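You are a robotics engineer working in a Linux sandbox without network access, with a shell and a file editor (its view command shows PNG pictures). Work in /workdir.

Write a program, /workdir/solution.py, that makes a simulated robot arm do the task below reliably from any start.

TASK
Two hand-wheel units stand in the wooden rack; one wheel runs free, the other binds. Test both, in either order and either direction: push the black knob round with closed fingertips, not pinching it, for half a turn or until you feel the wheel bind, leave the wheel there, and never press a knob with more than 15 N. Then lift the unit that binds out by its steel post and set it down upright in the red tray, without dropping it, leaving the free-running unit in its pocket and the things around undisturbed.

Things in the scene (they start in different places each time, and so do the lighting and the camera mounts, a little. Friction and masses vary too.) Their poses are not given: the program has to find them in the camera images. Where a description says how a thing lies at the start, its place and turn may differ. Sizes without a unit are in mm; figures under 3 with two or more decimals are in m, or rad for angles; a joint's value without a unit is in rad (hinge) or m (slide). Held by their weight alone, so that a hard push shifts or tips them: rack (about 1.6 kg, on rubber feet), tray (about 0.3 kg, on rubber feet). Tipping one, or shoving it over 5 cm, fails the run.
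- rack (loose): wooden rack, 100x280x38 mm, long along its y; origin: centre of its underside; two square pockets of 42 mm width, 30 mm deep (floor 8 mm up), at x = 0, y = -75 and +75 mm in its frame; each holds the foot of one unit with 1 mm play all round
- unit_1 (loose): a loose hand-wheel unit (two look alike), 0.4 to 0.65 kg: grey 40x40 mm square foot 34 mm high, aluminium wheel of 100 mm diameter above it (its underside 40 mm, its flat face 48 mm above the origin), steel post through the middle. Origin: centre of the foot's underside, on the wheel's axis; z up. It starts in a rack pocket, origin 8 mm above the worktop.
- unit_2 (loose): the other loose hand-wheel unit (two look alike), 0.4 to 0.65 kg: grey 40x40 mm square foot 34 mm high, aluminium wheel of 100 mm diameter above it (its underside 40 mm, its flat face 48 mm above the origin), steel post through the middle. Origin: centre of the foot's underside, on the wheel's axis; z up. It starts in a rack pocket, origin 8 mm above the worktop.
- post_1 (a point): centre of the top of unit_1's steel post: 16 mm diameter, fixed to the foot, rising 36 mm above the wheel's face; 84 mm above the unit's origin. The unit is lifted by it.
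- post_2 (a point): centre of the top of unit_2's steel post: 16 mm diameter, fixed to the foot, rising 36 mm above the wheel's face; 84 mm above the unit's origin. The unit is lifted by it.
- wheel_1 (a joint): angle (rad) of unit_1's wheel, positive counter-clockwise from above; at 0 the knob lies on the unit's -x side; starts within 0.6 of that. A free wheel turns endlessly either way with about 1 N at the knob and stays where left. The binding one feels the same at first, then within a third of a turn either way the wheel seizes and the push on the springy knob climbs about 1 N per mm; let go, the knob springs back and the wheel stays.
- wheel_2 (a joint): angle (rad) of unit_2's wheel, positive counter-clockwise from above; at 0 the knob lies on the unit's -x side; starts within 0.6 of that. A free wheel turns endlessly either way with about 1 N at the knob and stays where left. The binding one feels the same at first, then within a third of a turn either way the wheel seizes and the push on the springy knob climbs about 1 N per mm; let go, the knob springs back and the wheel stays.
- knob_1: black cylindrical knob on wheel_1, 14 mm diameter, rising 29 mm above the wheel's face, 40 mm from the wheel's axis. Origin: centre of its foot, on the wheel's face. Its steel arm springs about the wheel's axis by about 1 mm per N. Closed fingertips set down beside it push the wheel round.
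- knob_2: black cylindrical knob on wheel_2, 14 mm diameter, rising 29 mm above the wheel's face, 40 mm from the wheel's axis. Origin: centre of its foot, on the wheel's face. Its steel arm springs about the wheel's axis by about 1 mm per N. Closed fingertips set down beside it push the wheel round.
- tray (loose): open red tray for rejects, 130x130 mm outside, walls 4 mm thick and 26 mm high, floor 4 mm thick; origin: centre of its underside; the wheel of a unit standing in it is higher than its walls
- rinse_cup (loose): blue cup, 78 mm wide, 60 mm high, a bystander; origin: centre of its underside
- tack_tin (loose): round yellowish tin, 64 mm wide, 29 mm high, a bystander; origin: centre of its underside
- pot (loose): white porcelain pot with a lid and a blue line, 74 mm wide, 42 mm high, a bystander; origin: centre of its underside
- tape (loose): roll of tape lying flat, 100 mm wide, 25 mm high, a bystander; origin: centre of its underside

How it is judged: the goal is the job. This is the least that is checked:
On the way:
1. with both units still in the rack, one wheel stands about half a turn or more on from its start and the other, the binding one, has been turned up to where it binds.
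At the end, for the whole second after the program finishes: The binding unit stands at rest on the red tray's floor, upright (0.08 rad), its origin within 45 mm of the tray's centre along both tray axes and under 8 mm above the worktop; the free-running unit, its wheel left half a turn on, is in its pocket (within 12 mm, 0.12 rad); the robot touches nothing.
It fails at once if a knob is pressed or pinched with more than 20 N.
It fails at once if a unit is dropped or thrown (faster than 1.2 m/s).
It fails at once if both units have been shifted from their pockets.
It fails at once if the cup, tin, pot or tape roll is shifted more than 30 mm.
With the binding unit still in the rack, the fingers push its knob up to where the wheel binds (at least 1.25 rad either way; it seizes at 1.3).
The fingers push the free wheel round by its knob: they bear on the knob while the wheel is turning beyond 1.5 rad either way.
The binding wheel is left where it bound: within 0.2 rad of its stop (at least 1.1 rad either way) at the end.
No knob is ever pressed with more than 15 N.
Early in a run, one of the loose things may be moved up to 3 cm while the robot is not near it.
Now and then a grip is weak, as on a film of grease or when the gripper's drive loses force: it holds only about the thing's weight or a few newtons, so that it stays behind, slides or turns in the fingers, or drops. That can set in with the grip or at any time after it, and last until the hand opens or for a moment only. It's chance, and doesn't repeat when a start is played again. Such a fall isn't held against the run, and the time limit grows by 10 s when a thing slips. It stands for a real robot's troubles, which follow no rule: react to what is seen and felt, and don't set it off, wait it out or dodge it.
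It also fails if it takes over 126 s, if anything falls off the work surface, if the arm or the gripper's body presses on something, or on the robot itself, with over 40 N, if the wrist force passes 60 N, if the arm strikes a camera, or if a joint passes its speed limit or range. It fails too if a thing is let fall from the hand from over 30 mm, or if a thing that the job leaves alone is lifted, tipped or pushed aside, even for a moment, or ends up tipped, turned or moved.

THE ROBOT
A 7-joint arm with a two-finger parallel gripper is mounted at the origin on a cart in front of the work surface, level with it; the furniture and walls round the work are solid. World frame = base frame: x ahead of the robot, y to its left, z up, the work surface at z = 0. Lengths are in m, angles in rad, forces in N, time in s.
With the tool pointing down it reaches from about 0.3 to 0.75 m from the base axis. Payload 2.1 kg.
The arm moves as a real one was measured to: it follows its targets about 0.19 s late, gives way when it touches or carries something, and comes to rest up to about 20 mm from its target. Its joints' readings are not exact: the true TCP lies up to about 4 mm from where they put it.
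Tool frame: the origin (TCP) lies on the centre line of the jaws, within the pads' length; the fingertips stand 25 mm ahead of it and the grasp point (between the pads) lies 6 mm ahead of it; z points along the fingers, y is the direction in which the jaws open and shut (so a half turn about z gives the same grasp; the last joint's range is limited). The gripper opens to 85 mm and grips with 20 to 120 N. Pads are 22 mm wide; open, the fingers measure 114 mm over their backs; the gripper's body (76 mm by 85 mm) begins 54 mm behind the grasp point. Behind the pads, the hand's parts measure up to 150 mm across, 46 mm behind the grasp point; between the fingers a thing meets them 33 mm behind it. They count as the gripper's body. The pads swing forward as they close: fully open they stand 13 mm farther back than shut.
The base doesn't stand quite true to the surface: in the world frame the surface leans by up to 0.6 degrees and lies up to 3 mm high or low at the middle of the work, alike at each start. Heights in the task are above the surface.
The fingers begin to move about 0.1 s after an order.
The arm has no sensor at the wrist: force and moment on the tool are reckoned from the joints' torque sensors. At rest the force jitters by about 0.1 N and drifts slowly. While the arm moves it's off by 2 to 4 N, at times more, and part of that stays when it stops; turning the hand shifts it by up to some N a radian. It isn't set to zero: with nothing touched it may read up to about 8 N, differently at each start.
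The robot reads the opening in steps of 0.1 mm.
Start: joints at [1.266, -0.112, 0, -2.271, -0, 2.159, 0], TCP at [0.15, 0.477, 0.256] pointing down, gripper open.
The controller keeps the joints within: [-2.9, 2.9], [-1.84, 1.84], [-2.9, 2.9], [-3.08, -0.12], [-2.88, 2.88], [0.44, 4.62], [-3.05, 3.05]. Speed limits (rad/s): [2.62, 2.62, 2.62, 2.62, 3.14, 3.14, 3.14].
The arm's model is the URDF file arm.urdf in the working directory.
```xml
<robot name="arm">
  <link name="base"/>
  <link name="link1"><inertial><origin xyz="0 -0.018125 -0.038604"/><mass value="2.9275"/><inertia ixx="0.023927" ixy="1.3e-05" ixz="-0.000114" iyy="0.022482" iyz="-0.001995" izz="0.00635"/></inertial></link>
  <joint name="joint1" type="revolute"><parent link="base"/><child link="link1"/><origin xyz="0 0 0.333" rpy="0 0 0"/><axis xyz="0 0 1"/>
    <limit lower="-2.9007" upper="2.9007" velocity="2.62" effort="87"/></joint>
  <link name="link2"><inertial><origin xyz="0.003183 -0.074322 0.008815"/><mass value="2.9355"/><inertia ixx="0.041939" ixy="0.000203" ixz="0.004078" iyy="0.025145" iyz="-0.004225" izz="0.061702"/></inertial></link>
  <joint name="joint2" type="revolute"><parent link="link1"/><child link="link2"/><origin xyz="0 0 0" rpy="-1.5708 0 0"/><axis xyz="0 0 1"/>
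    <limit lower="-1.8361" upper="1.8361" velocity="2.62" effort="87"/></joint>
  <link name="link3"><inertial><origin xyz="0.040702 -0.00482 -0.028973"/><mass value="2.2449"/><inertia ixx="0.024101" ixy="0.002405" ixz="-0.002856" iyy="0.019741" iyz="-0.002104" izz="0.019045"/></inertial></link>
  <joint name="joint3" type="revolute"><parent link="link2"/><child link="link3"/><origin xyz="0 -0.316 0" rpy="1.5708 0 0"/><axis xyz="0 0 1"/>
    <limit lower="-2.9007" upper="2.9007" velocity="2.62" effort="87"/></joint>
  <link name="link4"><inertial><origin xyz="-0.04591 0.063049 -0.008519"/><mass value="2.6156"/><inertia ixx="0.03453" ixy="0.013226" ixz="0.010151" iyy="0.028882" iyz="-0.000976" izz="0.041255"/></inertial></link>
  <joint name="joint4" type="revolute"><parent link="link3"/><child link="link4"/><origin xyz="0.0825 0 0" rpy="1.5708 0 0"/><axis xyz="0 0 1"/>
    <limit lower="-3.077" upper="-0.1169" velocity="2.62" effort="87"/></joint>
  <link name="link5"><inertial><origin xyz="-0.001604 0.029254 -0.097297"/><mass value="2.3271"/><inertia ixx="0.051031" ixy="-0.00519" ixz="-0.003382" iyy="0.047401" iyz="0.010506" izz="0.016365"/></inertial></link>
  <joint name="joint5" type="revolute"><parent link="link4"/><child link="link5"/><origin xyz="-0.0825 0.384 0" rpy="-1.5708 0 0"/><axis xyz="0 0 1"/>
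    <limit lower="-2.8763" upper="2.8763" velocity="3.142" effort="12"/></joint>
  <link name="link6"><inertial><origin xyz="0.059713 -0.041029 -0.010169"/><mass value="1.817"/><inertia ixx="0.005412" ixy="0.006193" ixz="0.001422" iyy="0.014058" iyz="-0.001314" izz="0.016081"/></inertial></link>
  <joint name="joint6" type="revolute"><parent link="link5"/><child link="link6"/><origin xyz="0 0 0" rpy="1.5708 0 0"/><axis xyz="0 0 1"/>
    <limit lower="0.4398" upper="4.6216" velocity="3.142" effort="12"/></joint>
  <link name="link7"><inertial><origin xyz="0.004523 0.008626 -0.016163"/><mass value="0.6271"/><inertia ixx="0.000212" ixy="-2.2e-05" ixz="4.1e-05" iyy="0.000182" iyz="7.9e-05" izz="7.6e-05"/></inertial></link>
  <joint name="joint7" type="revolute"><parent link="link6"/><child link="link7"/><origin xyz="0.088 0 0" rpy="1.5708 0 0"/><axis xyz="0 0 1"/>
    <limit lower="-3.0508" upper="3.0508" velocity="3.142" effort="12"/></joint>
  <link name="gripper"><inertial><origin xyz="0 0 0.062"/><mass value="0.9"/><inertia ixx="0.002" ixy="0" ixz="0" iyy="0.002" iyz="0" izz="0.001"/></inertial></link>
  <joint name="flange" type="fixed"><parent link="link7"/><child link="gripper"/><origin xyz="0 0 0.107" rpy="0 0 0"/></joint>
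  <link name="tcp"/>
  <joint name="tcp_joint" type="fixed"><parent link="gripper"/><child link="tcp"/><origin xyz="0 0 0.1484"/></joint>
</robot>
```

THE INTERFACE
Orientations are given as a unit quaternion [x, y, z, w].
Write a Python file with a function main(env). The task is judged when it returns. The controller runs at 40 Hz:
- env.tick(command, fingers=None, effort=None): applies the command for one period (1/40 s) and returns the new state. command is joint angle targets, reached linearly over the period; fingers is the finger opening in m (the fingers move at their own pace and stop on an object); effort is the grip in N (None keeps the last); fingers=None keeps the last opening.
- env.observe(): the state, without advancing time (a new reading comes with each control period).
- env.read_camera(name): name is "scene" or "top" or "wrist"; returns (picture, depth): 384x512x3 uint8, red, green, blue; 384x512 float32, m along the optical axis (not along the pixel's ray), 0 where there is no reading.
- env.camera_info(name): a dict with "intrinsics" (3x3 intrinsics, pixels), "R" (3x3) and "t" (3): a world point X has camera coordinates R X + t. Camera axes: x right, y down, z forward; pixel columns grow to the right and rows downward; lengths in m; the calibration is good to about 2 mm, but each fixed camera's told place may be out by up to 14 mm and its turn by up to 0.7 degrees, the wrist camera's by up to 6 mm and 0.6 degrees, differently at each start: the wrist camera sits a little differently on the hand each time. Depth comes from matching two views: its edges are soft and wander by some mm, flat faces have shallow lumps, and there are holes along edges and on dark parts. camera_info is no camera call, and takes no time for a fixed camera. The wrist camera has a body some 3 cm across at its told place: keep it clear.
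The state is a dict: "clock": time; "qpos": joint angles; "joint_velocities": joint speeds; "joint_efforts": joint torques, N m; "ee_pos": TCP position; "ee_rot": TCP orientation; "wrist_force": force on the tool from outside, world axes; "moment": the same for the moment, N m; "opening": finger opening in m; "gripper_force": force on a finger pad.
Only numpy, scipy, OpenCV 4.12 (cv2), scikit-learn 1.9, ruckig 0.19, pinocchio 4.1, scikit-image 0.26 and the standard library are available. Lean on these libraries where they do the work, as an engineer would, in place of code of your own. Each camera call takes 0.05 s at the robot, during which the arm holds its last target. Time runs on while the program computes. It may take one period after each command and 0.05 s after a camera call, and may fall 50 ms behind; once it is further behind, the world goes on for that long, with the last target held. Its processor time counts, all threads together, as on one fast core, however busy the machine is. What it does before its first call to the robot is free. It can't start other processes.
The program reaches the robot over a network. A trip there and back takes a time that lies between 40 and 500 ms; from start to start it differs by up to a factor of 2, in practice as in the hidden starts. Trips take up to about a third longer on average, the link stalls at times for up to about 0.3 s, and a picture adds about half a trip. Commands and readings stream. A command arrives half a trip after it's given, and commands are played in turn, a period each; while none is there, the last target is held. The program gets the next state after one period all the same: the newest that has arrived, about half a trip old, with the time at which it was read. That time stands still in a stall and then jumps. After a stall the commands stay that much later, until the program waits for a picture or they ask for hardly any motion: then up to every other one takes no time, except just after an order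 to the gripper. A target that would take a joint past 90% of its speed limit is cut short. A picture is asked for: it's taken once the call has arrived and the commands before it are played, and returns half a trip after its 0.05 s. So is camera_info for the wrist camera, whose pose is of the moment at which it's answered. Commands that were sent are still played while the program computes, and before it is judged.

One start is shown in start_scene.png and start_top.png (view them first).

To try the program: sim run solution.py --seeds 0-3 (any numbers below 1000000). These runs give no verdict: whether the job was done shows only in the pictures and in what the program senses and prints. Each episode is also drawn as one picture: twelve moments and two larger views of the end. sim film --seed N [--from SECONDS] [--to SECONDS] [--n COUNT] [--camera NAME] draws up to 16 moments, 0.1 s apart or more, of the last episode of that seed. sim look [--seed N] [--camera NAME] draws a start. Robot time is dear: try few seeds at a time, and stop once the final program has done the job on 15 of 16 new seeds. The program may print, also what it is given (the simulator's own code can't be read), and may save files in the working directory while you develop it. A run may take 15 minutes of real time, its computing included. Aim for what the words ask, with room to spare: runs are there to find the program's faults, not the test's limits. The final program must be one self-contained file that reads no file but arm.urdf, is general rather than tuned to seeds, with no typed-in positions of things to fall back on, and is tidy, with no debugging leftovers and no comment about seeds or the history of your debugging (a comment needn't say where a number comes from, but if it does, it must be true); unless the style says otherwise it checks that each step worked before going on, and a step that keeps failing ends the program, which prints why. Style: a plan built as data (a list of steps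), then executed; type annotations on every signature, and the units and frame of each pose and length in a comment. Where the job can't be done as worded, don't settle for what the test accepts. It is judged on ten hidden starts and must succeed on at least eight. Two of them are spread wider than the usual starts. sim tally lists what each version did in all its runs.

View /workdir/start_scene.png

View /workdir/start_top.png

```bash
cd /workdir; ls -la; sim --help; sim run --help; sim look --help; sim film --help; nproc; python --version
```

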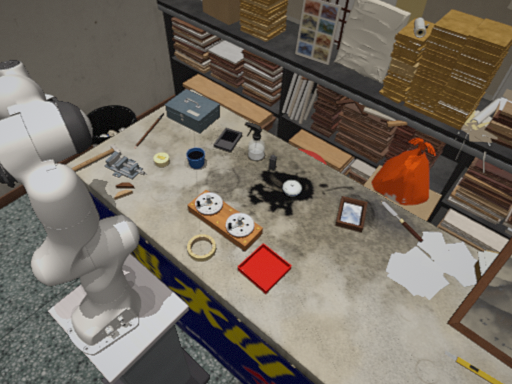

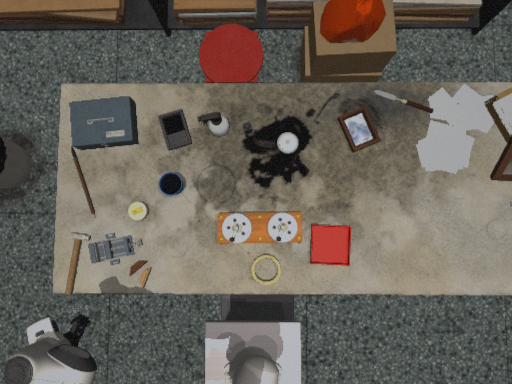

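```text
total 684
drwxr-xr-x  3 agent agent   4096 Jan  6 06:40 .
drwxr-xr-x 23 root  root    4096 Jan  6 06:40 ..
-rw-r--r--  1 agent agent   3548 Jan  1  1970 arm.urdf
drwxr-xr-x  2 agent agent   4096 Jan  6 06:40 pics
-rw-r--r--  1 agent agent 336151 Jan  1  1970 start_scene.png
-rw-r--r--  1 agent agent 343908 Jan  1  1970 start_top.png
usage: sim [-h] {run,look,film,tally} ...

positional arguments:
  {run,look,film,tally}

options:
  -h, --help            show this help message and exit
usage: sim run [-h] [--seeds SEEDS] [--film] program

positional arguments:
  program

options:
  -h, --help     show this help message and exit
  --seeds SEEDS
  --film
usage: sim look [-h] [--seed SEED] [--camera CAMERA]

options:
  -h, --help       show this help message and exit
  --seed SEED
  --camera CAMERA
usage: sim film [-h] [--seed SEED] [--from START] [--to STOP] [--n N]
                [--camera CAMERA]

options:
  -h, --help       show this help message and exit
  --seed SEED
  --from START
  --to STOP
  --n N
  --camera CAMERA
4
Python 3.13.15
```

```bash
cd /workdir; for s in 1 2 3 4 5 6; do sim look --seed $s --camera top; done; sim look --seed 1 --camera wrist; ls pics; sim tally; python -c "import pinocchio, ruckig, cv2, matplotlib; print('ok')"
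```

```text
picture: /workdir/pics/look_1.png
picture: /workdir/pics/look_2.png
picture: /workdir/pics/look_3.png
picture: /workdir/pics/look_4.png
picture: /workdir/pics/look_5.png
picture: /workdir/pics/look_6.png
picture: /workdir/pics/look_7.png
look_1.png
look_2.png
look_3.png
look_4.png
look_5.png
look_6.png
look_7.png
no runs yet
Traceback (most recent call last):
  File "<string>", line 1, in <module>
    import pinocchio, ruckig, cv2, matplotlib; print('ok')
    ^^^^^^^^^^^^^^^^^^^^^^^^^^^^^^^^^^^^^^^^^
ModuleNotFoundError: No module named 'matplotlib'
```

```bash
cd /workdir; python -c "
import cv2,numpy as np
ims=[cv2.imread(f'pics/look_{i}.png') for i in range(1,8)]
print([i.shape for i in ims])
cv2.imwrite('pics/m.png',np.vstack([np.hstack(ims[0:3]),np.hstack(ims[3:6])]))
"
```

View /workdir/pics/m.png

View /workdir/pics/look_7.png

```text
[(384, 512, 3), (384, 512, 3), (384, 512, 3), (384, 512, 3), (384, 512, 3), (384, 512, 3), (384, 512, 3)]
```

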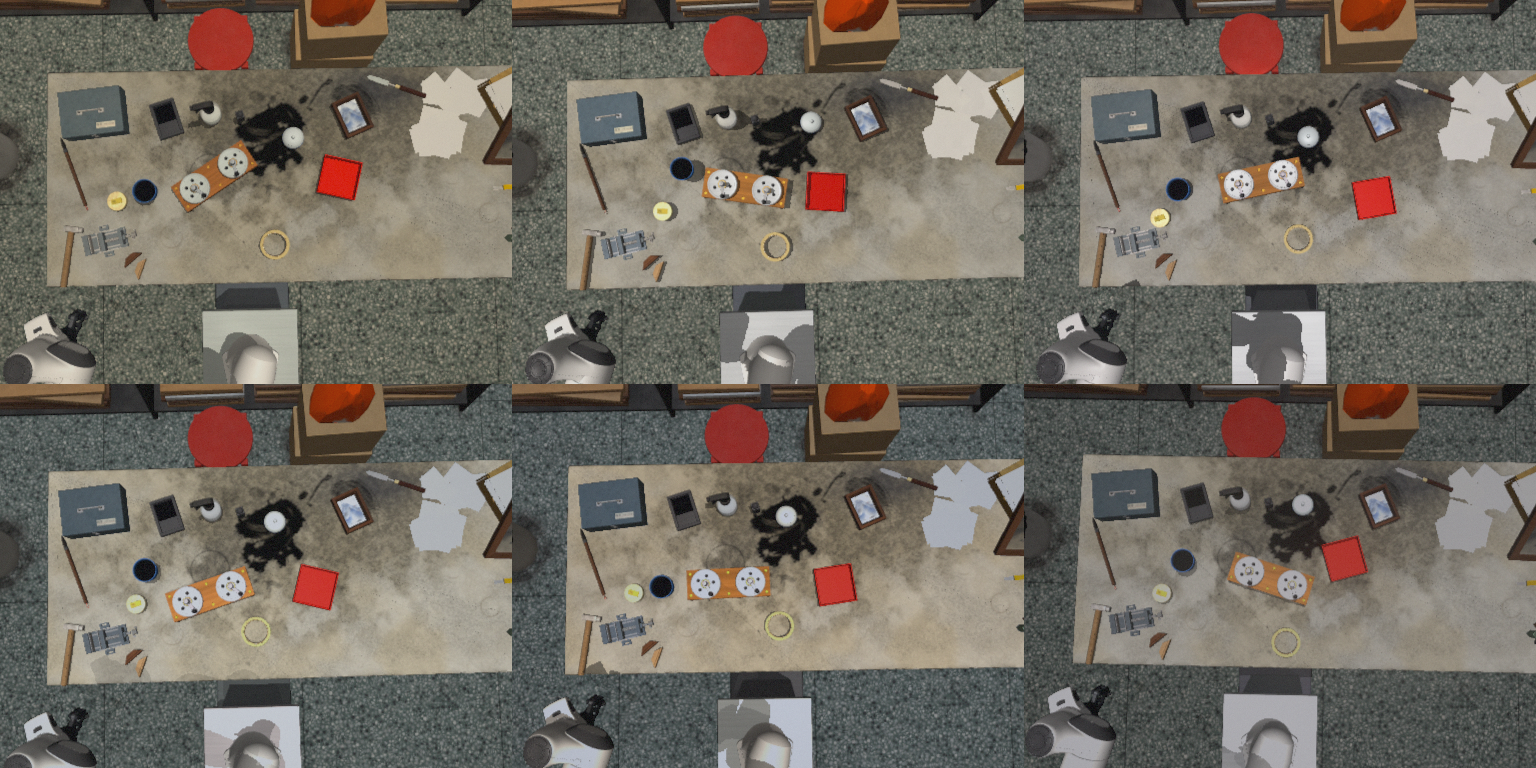

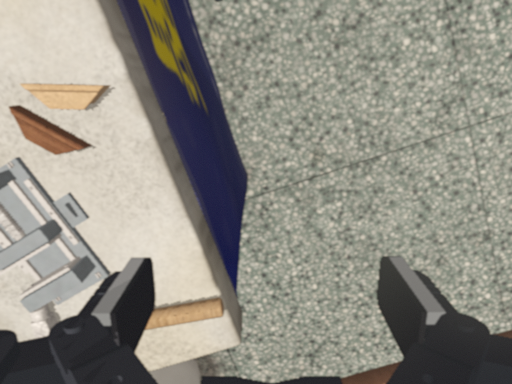

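```bash
mkdir -p /workdir/dev && cd /workdir; cat > dev/p0.py <<'E'
import numpy as np, pickle, time, os
def main(env):
    s=env.observe(); print(s)
    d={'s':s}
    for c in ('top','scene','wrist'):
        t=env.observe()['clock']
        d[c]=(env.read_camera(c),env.camera_info(c)); print(c,d[c][1],env.observe()['clock']-t)
    n=len([f for f in os.listdir('dev') if f.startswith('p0_')])
    pickle.dump(d,open(f'dev/p0_{n}.pkl','wb'))
E
time sim run dev/p0.py --seeds 1-2; ls dev pics
```

```text
seed 1: ran (2.91 s)
  peaks (forces smoothed over 0.04 s; joint_speed as a share of its limit): {'wrist_N': 0.05, 'joint_speed': 0.0}
  printed:
    {'clock': 0.0, 'qpos': array([ 1.26600053e+00, -1.06090462e-01,  3.58953709e-07, -2.26987962e+00,
            5.91362276e-07,  2.15920640e+00, -9.83107411e-07]), 'joint_velocities': array([-6.32982347e-04,  2.81825094e-05,  7.66060688e-04,  7.08006020e-04,
            6.09500346e-04,  1.86396842e-04,  1.50791017e-04]), 'joint_efforts': array([  0.56645324, -28.06368437,   0.58085286,  24.69456601,
             0.65314355,   3.14245483,  -0.1256759 ]), 'ee_pos': array([0.15003339, 0.47690481, 0.2539771 ]), 'ee_rot': array([ 0.80625387,  0.59156525, -0.00184757,  0.00135532]), 'wrist_force': array([-0.19008831, -3.43790608, -0.95692033]), 'moment': array([-0.14979675,  0.03728834, -0.14765964]), 'gripper_force': 0.0, 'opening': 0.085359}
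    top {'intrinsics': array([[465.73053184,   0.        , 259.69672118],
           [  0.        , 465.73053184, 188.79670772],
           [  0.        ,   0.        ,   1.        ]]), 'R': array([[-0.01900813, -0.99980933, -0.00447093],
           [-0.99861156,  0.01920471, -0.04905233],
           [ 0.04912884,  0.00353232, -0.9987862 ]]), 't': array([-0.01258982,  0.54472517,  1.549533  ])} 0.3
    scene {'intrinsics': array([[396.30151957,   0.        , 249.84801067],
           [  0.        , 396.30151957, 188.27598679],
           [  0.        ,   0.        ,   1.        ]]), 'R': array([[ 0.65942689, -0.75174584, -0.00586251],
           [-0.5670198 , -0.49223581, -0.66044868],
           [ 0.49360381,  0.43884178, -0.7508483 ]]), 't': array([-0.40494684,  0.37979845,  1.21661947])} 0.4583
    wrist {'intrinsics': array([[378.22949775,   0.        , 260.03018726],
           [  0.        , 378.22949775, 185.53167607],
           [  0.        ,   0.        ,   1.        ]]), 'R': array([[-9.53507276e-01,  3.01368917e-01, -8.06454381e-04],
           [ 2.89123013e-01,  9.15510754e-01,  2.79728338e-01],
           [ 8.50397440e-02,  2.66489841e-01, -9.60078854e-01]]), 't': array([ 0.00659715, -0.51572756,  0.23666042])} 0.7083999999999999
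seed 2: ran (3.78 s)
  peaks (forces smoothed over 0.04 s; joint_speed as a share of its limit): {'wrist_N': 0.05, 'joint_speed': 0.0}
  printed:
    {'clock': 0.0, 'qpos': array([ 1.26600333e+00, -1.06090391e-01,  1.69782886e-06, -2.26987774e+00,
           -1.67349420e-06,  2.15920807e+00,  4.04231371e-07]), 'joint_velocities': array([ 4.64171857e-04,  3.24533085e-04,  4.09232074e-04, -4.76043855e-04,
            5.17809540e-04, -1.92591466e-04, -7.88065206e-05]), 'joint_efforts': array([ -0.05165047, -29.35993162,  -0.0916037 ,  24.75260479,
             0.44071482,   2.80441204,  -0.05492233]), 'ee_pos': array([0.15003214, 0.47690643, 0.25397806]), 'ee_rot': array([ 0.80625269,  0.59156687, -0.00184557,  0.00135511]), 'wrist_force': array([-0.17544957, -0.21051673, -3.42046251]), 'moment': array([ 0.11716698,  0.24090879, -0.02451586]), 'gripper_force': 0.0, 'opening': 0.085359}
    top {'intrinsics': array([[465.73053184,   0.        , 259.69672118],
           [  0.        , 465.73053184, 188.79670772],
           [  0.        ,   0.        ,   1.        ]]), 'R': array([[-0.03063619, -0.99947531, -0.01051309],
           [-0.99693418,  0.03131254, -0.07170607],
           [ 0.07199763,  0.00828406, -0.9973704 ]]), 't': array([-0.00891989,  0.57623271,  1.5749825 ])} 0.4667
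    scene {'intrinsics': array([[396.30151957,   0.        , 249.84801067],
           [  0.        , 396.30151957, 188.27598679],
           [  0.        ,   0.        ,   1.        ]]), 'R': array([[ 0.66294781, -0.74865363, -0.00423558],
           [-0.56772702, -0.49902953, -0.65471792],
           [ 0.48804327,  0.43644846, -0.75586143]]), 't': array([-0.39749464,  0.34971565,  1.24390005])} 0.6666
    wrist {'intrinsics': array([[378.22949775,   0.        , 260.03018726],
           [  0.        , 378.22949775, 185.53167607],
           [  0.        ,   0.        ,   1.        ]]), 'R': array([[-9.53507172e-01,  3.01369248e-01, -8.06357119e-04],
           [ 2.89123360e-01,  9.15510656e-01,  2.79728300e-01],
           [ 8.50397359e-02,  2.66489803e-01, -9.60078866e-01]]), 't': array([ 0.00659302, -0.51573675,  0.23666689])} 1.1250000000000002
2 run
dev:
p0.py
p0_0.pkl
p0_1.pkl

pics:
look_1.png
look_2.png
look_3.png
look_4.png
look_5.png
look_6.png
look_7.png
m.png

real	0m10.526s
user	0m0.059s
sys	0m0.006s
```

```bash
cd /workdir; cat > dev/a0.py <<'E'
import numpy as np,pickle,cv2
from scipy.spatial.transform import Rotation as Ro
np.set_printoptions(precision=4,suppress=True)
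out=[]
for n in (0,1):
    d=pickle.load(open(f'dev/p0_{n}.pkl','rb'))
    s=d['s'];Rt=Ro.from_quat(s['ee_rot']).as_matrix()
    ci=d['wrist'][1];C=-ci['R'].T@ci['t']
    print('tool R',Rt,'cam in tool',Rt.T@(C-s['ee_pos']),Rt.T@ci['R'].T)
    row=[]
    for c in ('top','scene'):
        (im,dep),ci=d[c];K=ci['intrinsics']
        print(c,-ci['R'].T@ci['t'])
        v,u=np.mgrid[:384,:512]
        P=np.stack([(u-K[0,2])/K[0,0]*dep,(v-K[1,2])/K[1,1]*dep,dep],-1)
        W=(P-ci['t'])@ci['R']
        h=cv2.applyColorMap(np.clip((W[...,2]+.02)/.14*255,0,255).astype(np.uint8),cv2.COLORMAP_TURBO);h[dep==0]=0
        if c=='top': row+=[cv2.resize(x[90:290,110:380],None,fx=3,fy=3,interpolation=cv2.INTER_NEAREST) for x in (im[...,::-1],h)]
    out.append(np.hstack(row))
cv2.imwrite('pics/m.png',np.vstack(out))
E
python dev/a0.py
```

View /workdir/pics/m.png

```text
tool R [[ 0.3001  0.9539 -0.0014]
 [ 0.9539 -0.3001 -0.0044]
 [-0.0046 -0.     -1.    ]] cam in tool [-0.0716  0.0069 -0.1172] [[ 0.0013  0.9588  0.2841]
 [-1.      0.0011  0.0011]
 [ 0.0008 -0.2841  0.9588]]
top [ 0.4676 -0.0285  1.5743]
scene [-0.1181 -0.6514  1.162 ]
tool R [[ 0.3001  0.9539 -0.0014]
 [ 0.9539 -0.3001 -0.0044]
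 [-0.0046  0.     -1.    ]] cam in tool [-0.0715  0.0069 -0.1172] [[ 0.0013  0.9588  0.2841]
 [-1.      0.0011  0.0011]
 [ 0.0008 -0.2841  0.9588]]
top [ 0.4608 -0.04    1.6121]
scene [-0.145  -0.666   1.1675]
```

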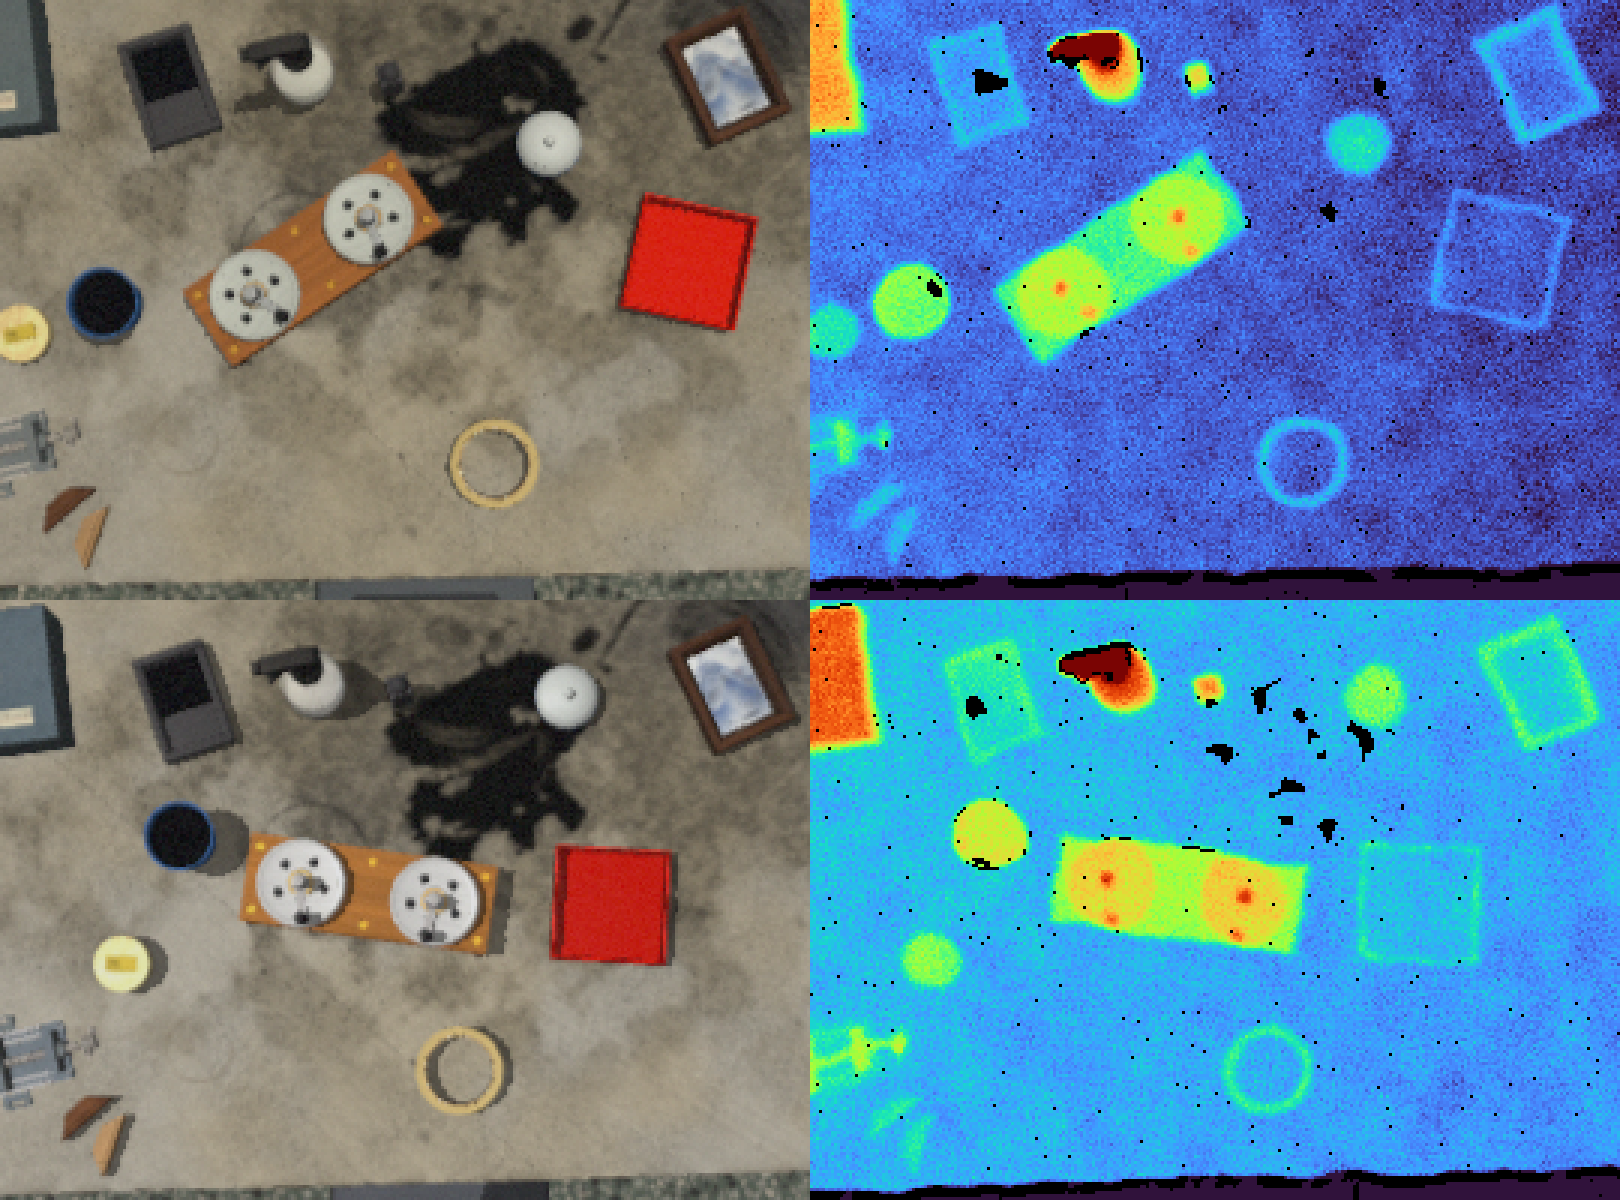

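```bash
cd /workdir; cat > dev/base.py <<'E'
import numpy as np, cv2, pickle, os, time
import pinocchio as pin
from scipy.spatial.transform import Rotation as Ro
M=pin.buildModelFromUrdf('arm.urdf');D=M.createData();F=M.getFrameId('tcp')
def fk(q):
    pin.framesForwardKinematics(M,D,q);return D.oMf[F].translation.copy(),D.oMf[F].rotation.copy()
def jac(q): return pin.computeFrameJacobian(M,D,q,F,pin.LOCAL_WORLD_ALIGNED).copy()
def down(y): return np.array([[np.cos(y),np.sin(y),0],[np.sin(y),-np.cos(y),0],[0,0,-1.]])
def ik(p,R,q):
    q=q.copy()
    for _ in range(20):
        a,b=fk(q);e=np.r_[p-a,pin.log3(R@b.T),-q[2]]
        if abs(e).max()<1e-6:break
        J=np.vstack([jac(q),np.eye(7)[2]]);q+=np.linalg.solve(J,e)
    return q
def cloud(dep,ci):
    K=ci['intrinsics'];v,u=np.mgrid[:384,:512]
    P=np.stack([(u-K[0,2])/K[0,0]*dep,(v-K[1,2])/K[1,1]*dep,dep],-1)
    return (P-ci['t'])@ci['R']
def coarse(im,dep,ci):
    W=cloud(dep,ci);m=(dep>0)&(W[...,0]>.28)&(W[...,0]<.85)&(abs(W[...,1])<.55)&(abs(W[...,2])<.07)
    P=W[m][::5];A=np.c_[P[:,:2],np.ones(len(P))];c=np.array([0,0,np.median(P[:,2])])
    for t in (.02,.01,.006,.006):
        k=abs(A@c-P[:,2])<t;c=np.linalg.lstsq(A[k],P[k,2],rcond=None)[0]
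    h=W[...,2]-W[...,:2]@c[:2]-c[2]
    mk=((h>.025)&(dep>0)&(W[...,0]>.25)&(W[...,0]<.8)&(abs(W[...,1])<.45)).astype(np.uint8)
    n,l,st,_=cv2.connectedComponentsWithStats(cv2.morphologyEx(mk,cv2.MORPH_OPEN,np.ones((5,5))))
    i=1+np.argmax(st[1:,4]);Q=W[l==i][:,:2];c0=Q.mean(0);ax=np.linalg.svd(Q-c0,full_matrices=False)[2][0]
    ax*=np.sign(ax[1]);return c0,ax
class Arm:
    def __init__(s,env):
        s.env=env;s.s=env.observe();s.q=s.s['qpos'].copy();s.x=np.r_[fk(s.q)[0],1.266];s.log=[];s.pics=[];s.tag='';s.f=None
    def go(s,x):
        s.x=np.array(x,float);s.q=ik(s.x[:3],down(s.x[3]),s.q);s.s=s.env.tick(s.q,s.f);s.log.append((s.tag,s.x.copy(),s.q.copy(),s.s))
    def move(s,x,T):
        a=s.x.copy();n=int(T*40)
        for i in range(1,n+1):
            t=i/n;s.go(a+(np.array(x)-a)*(10*t**3-15*t**4+6*t**5))
    def hold(s,T):
        for i in range(int(T*40)):s.go(s.x)
    def pic(s,c='wrist'):
        im,dep=s.env.read_camera(c);ci=s.env.camera_info(c);s.pics.append((s.tag,im,dep,ci,s.env.observe()));return im,dep,ci
    def save(s,name):
        n=len([f for f in os.listdir('dev') if f.startswith(name+'_')]);pickle.dump((s.log,s.pics),open(f'dev/{name}_{n}.pkl','wb'))
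E
cat dev/base.py > dev/p1.py; cat >> dev/p1.py <<'E'
def main(env):
    a=Arm(env);c,ax=coarse(*a.pic('top'));print(c,ax)
    w=c-.075*ax
    a.tag='go';a.f=0.;a.move([*c,.27,0],2.5);a.hold(1.2);a.pic()
    a.tag='w';a.move([*w,.15,0],1.5);a.hold(1.2);a.pic()
    a.tag='w2';a.move([*w,.15,-2.6],2);a.hold(1.2);a.pic()
    a.tag='circ0';a.move([*(w+.04*np.array([np.cos(-2.6),np.sin(-2.6)])),.15,-2.6],1);a.hold(1.5)
    a.tag='circ'
    for t in np.linspace(-2.6,.6,400):a.go([*(w+.04*np.array([np.cos(t),np.sin(t)])),.15,t])
    a.hold(1.2);a.pic()
    a.tag='circfix'
    for t in np.linspace(.6,-2.6,400):a.go([*(w+.04*np.array([np.cos(t),np.sin(t)])),.15,.6])
    a.hold(1.2)
    a.tag='steps'
    for d in [1]*6+[-1]*6:
        a.move(a.x+[0.002*d,0.002*d,0,0],.3);a.hold(.7)
    a.save('p1')
E
sim run dev/p1.py --seeds 2
cat > dev/a1.py <<'E'
import sys;sys.path.insert(0,'dev')
from base import *
def plot(series,fn,W=1500,H=190):
    out=[]
    for name,Y in series:
        Y=np.array(Y,float).reshape(len(Y),-1);im=np.full((H,W,3),255,np.uint8);lo,hi=np.nanmin(Y),np.nanmax(Y)+1e-9
        st=10**np.floor(np.log10((hi-lo)/2));st*=5 if (hi-lo)/st>12 else 1
        for g in np.arange(np.ceil(lo/st)*st,hi,st):
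            y=int(H-8-(g-lo)/(hi-lo)*(H-16));cv2.line(im,(0,y),(W,y),(225,)*3);cv2.putText(im,f'{g:.3g}',(0,y),0,.35,(0,0,0))
        for g in range(0,len(Y),200):x=int(g/len(Y)*W);cv2.line(im,(x,0),(x,H),(225,)*3);cv2.putText(im,str(g),(x,H-2),0,.35,(0,0,0))
        for k,col in zip(range(Y.shape[1]),[(0,0,255),(0,160,0),(255,0,0),(0,0,0),(200,0,200),(0,170,220),(200,200,0)]):
            cv2.polylines(im,[np.c_[np.arange(len(Y))/len(Y)*W,H-8-(Y[:,k]-lo)/(hi-lo)*(H-16)].astype(np.int32)],False,col,1,cv2.LINE_AA)
        cv2.putText(im,name,(60,14),0,.5,(0,0,0));im[-1]=0;out.append(im)
    cv2.imwrite(fn,np.vstack(out))
if __name__=='__main__':
    log,pics=pickle.load(open(sys.argv[1],'rb'))
    X=np.array([l[1] for l in log]);Q=np.array([l[2] for l in log]);g=lambda k:np.array([l[3][k] for l in log])
    plot([('x',X[:,:3]),('err mm',np.clip((g('ee_pos')-X[:,:3])*1e3,-25,25)),('qerr mrad',np.clip((g('qpos')-Q)*1e3,-60,60)),('qd',np.clip(np.gradient(Q,axis=0)*40,-.1,.1)),('F',g('wrist_force')),('M',g('moment'))],'pics/p.png')
    rows=[]
    for t,im,dep,ci,s in pics[1:]:
        W=cloud(dep,ci);h=cv2.applyColorMap(np.clip((W[...,2]+.02)/.14*255,0,255).astype(np.uint8),cv2.COLORMAP_TURBO);h[dep==0]=0
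        rows.append(np.vstack([im[...,::-1],h]))
    cv2.imwrite('pics/m.png',np.hstack(rows))
E
python dev/a1.py dev/p1_0.pkl
```

View /workdir/pics/m.png

View /workdir/pics/p.png

```text
seed 2: ran (53.19 s, 0.07 s of it while the program computed)
  peaks (forces smoothed over 0.04 s; joint_speed as a share of its limit): {'wrist_N': 1.29, 'joint_speed': 0.69}
  printed:
    [0.58132928 0.0637932 ] [0.16537426 0.98623088]
seed 2 drawn, picture: /workdir/pics/film_3_2.png
1 run
```

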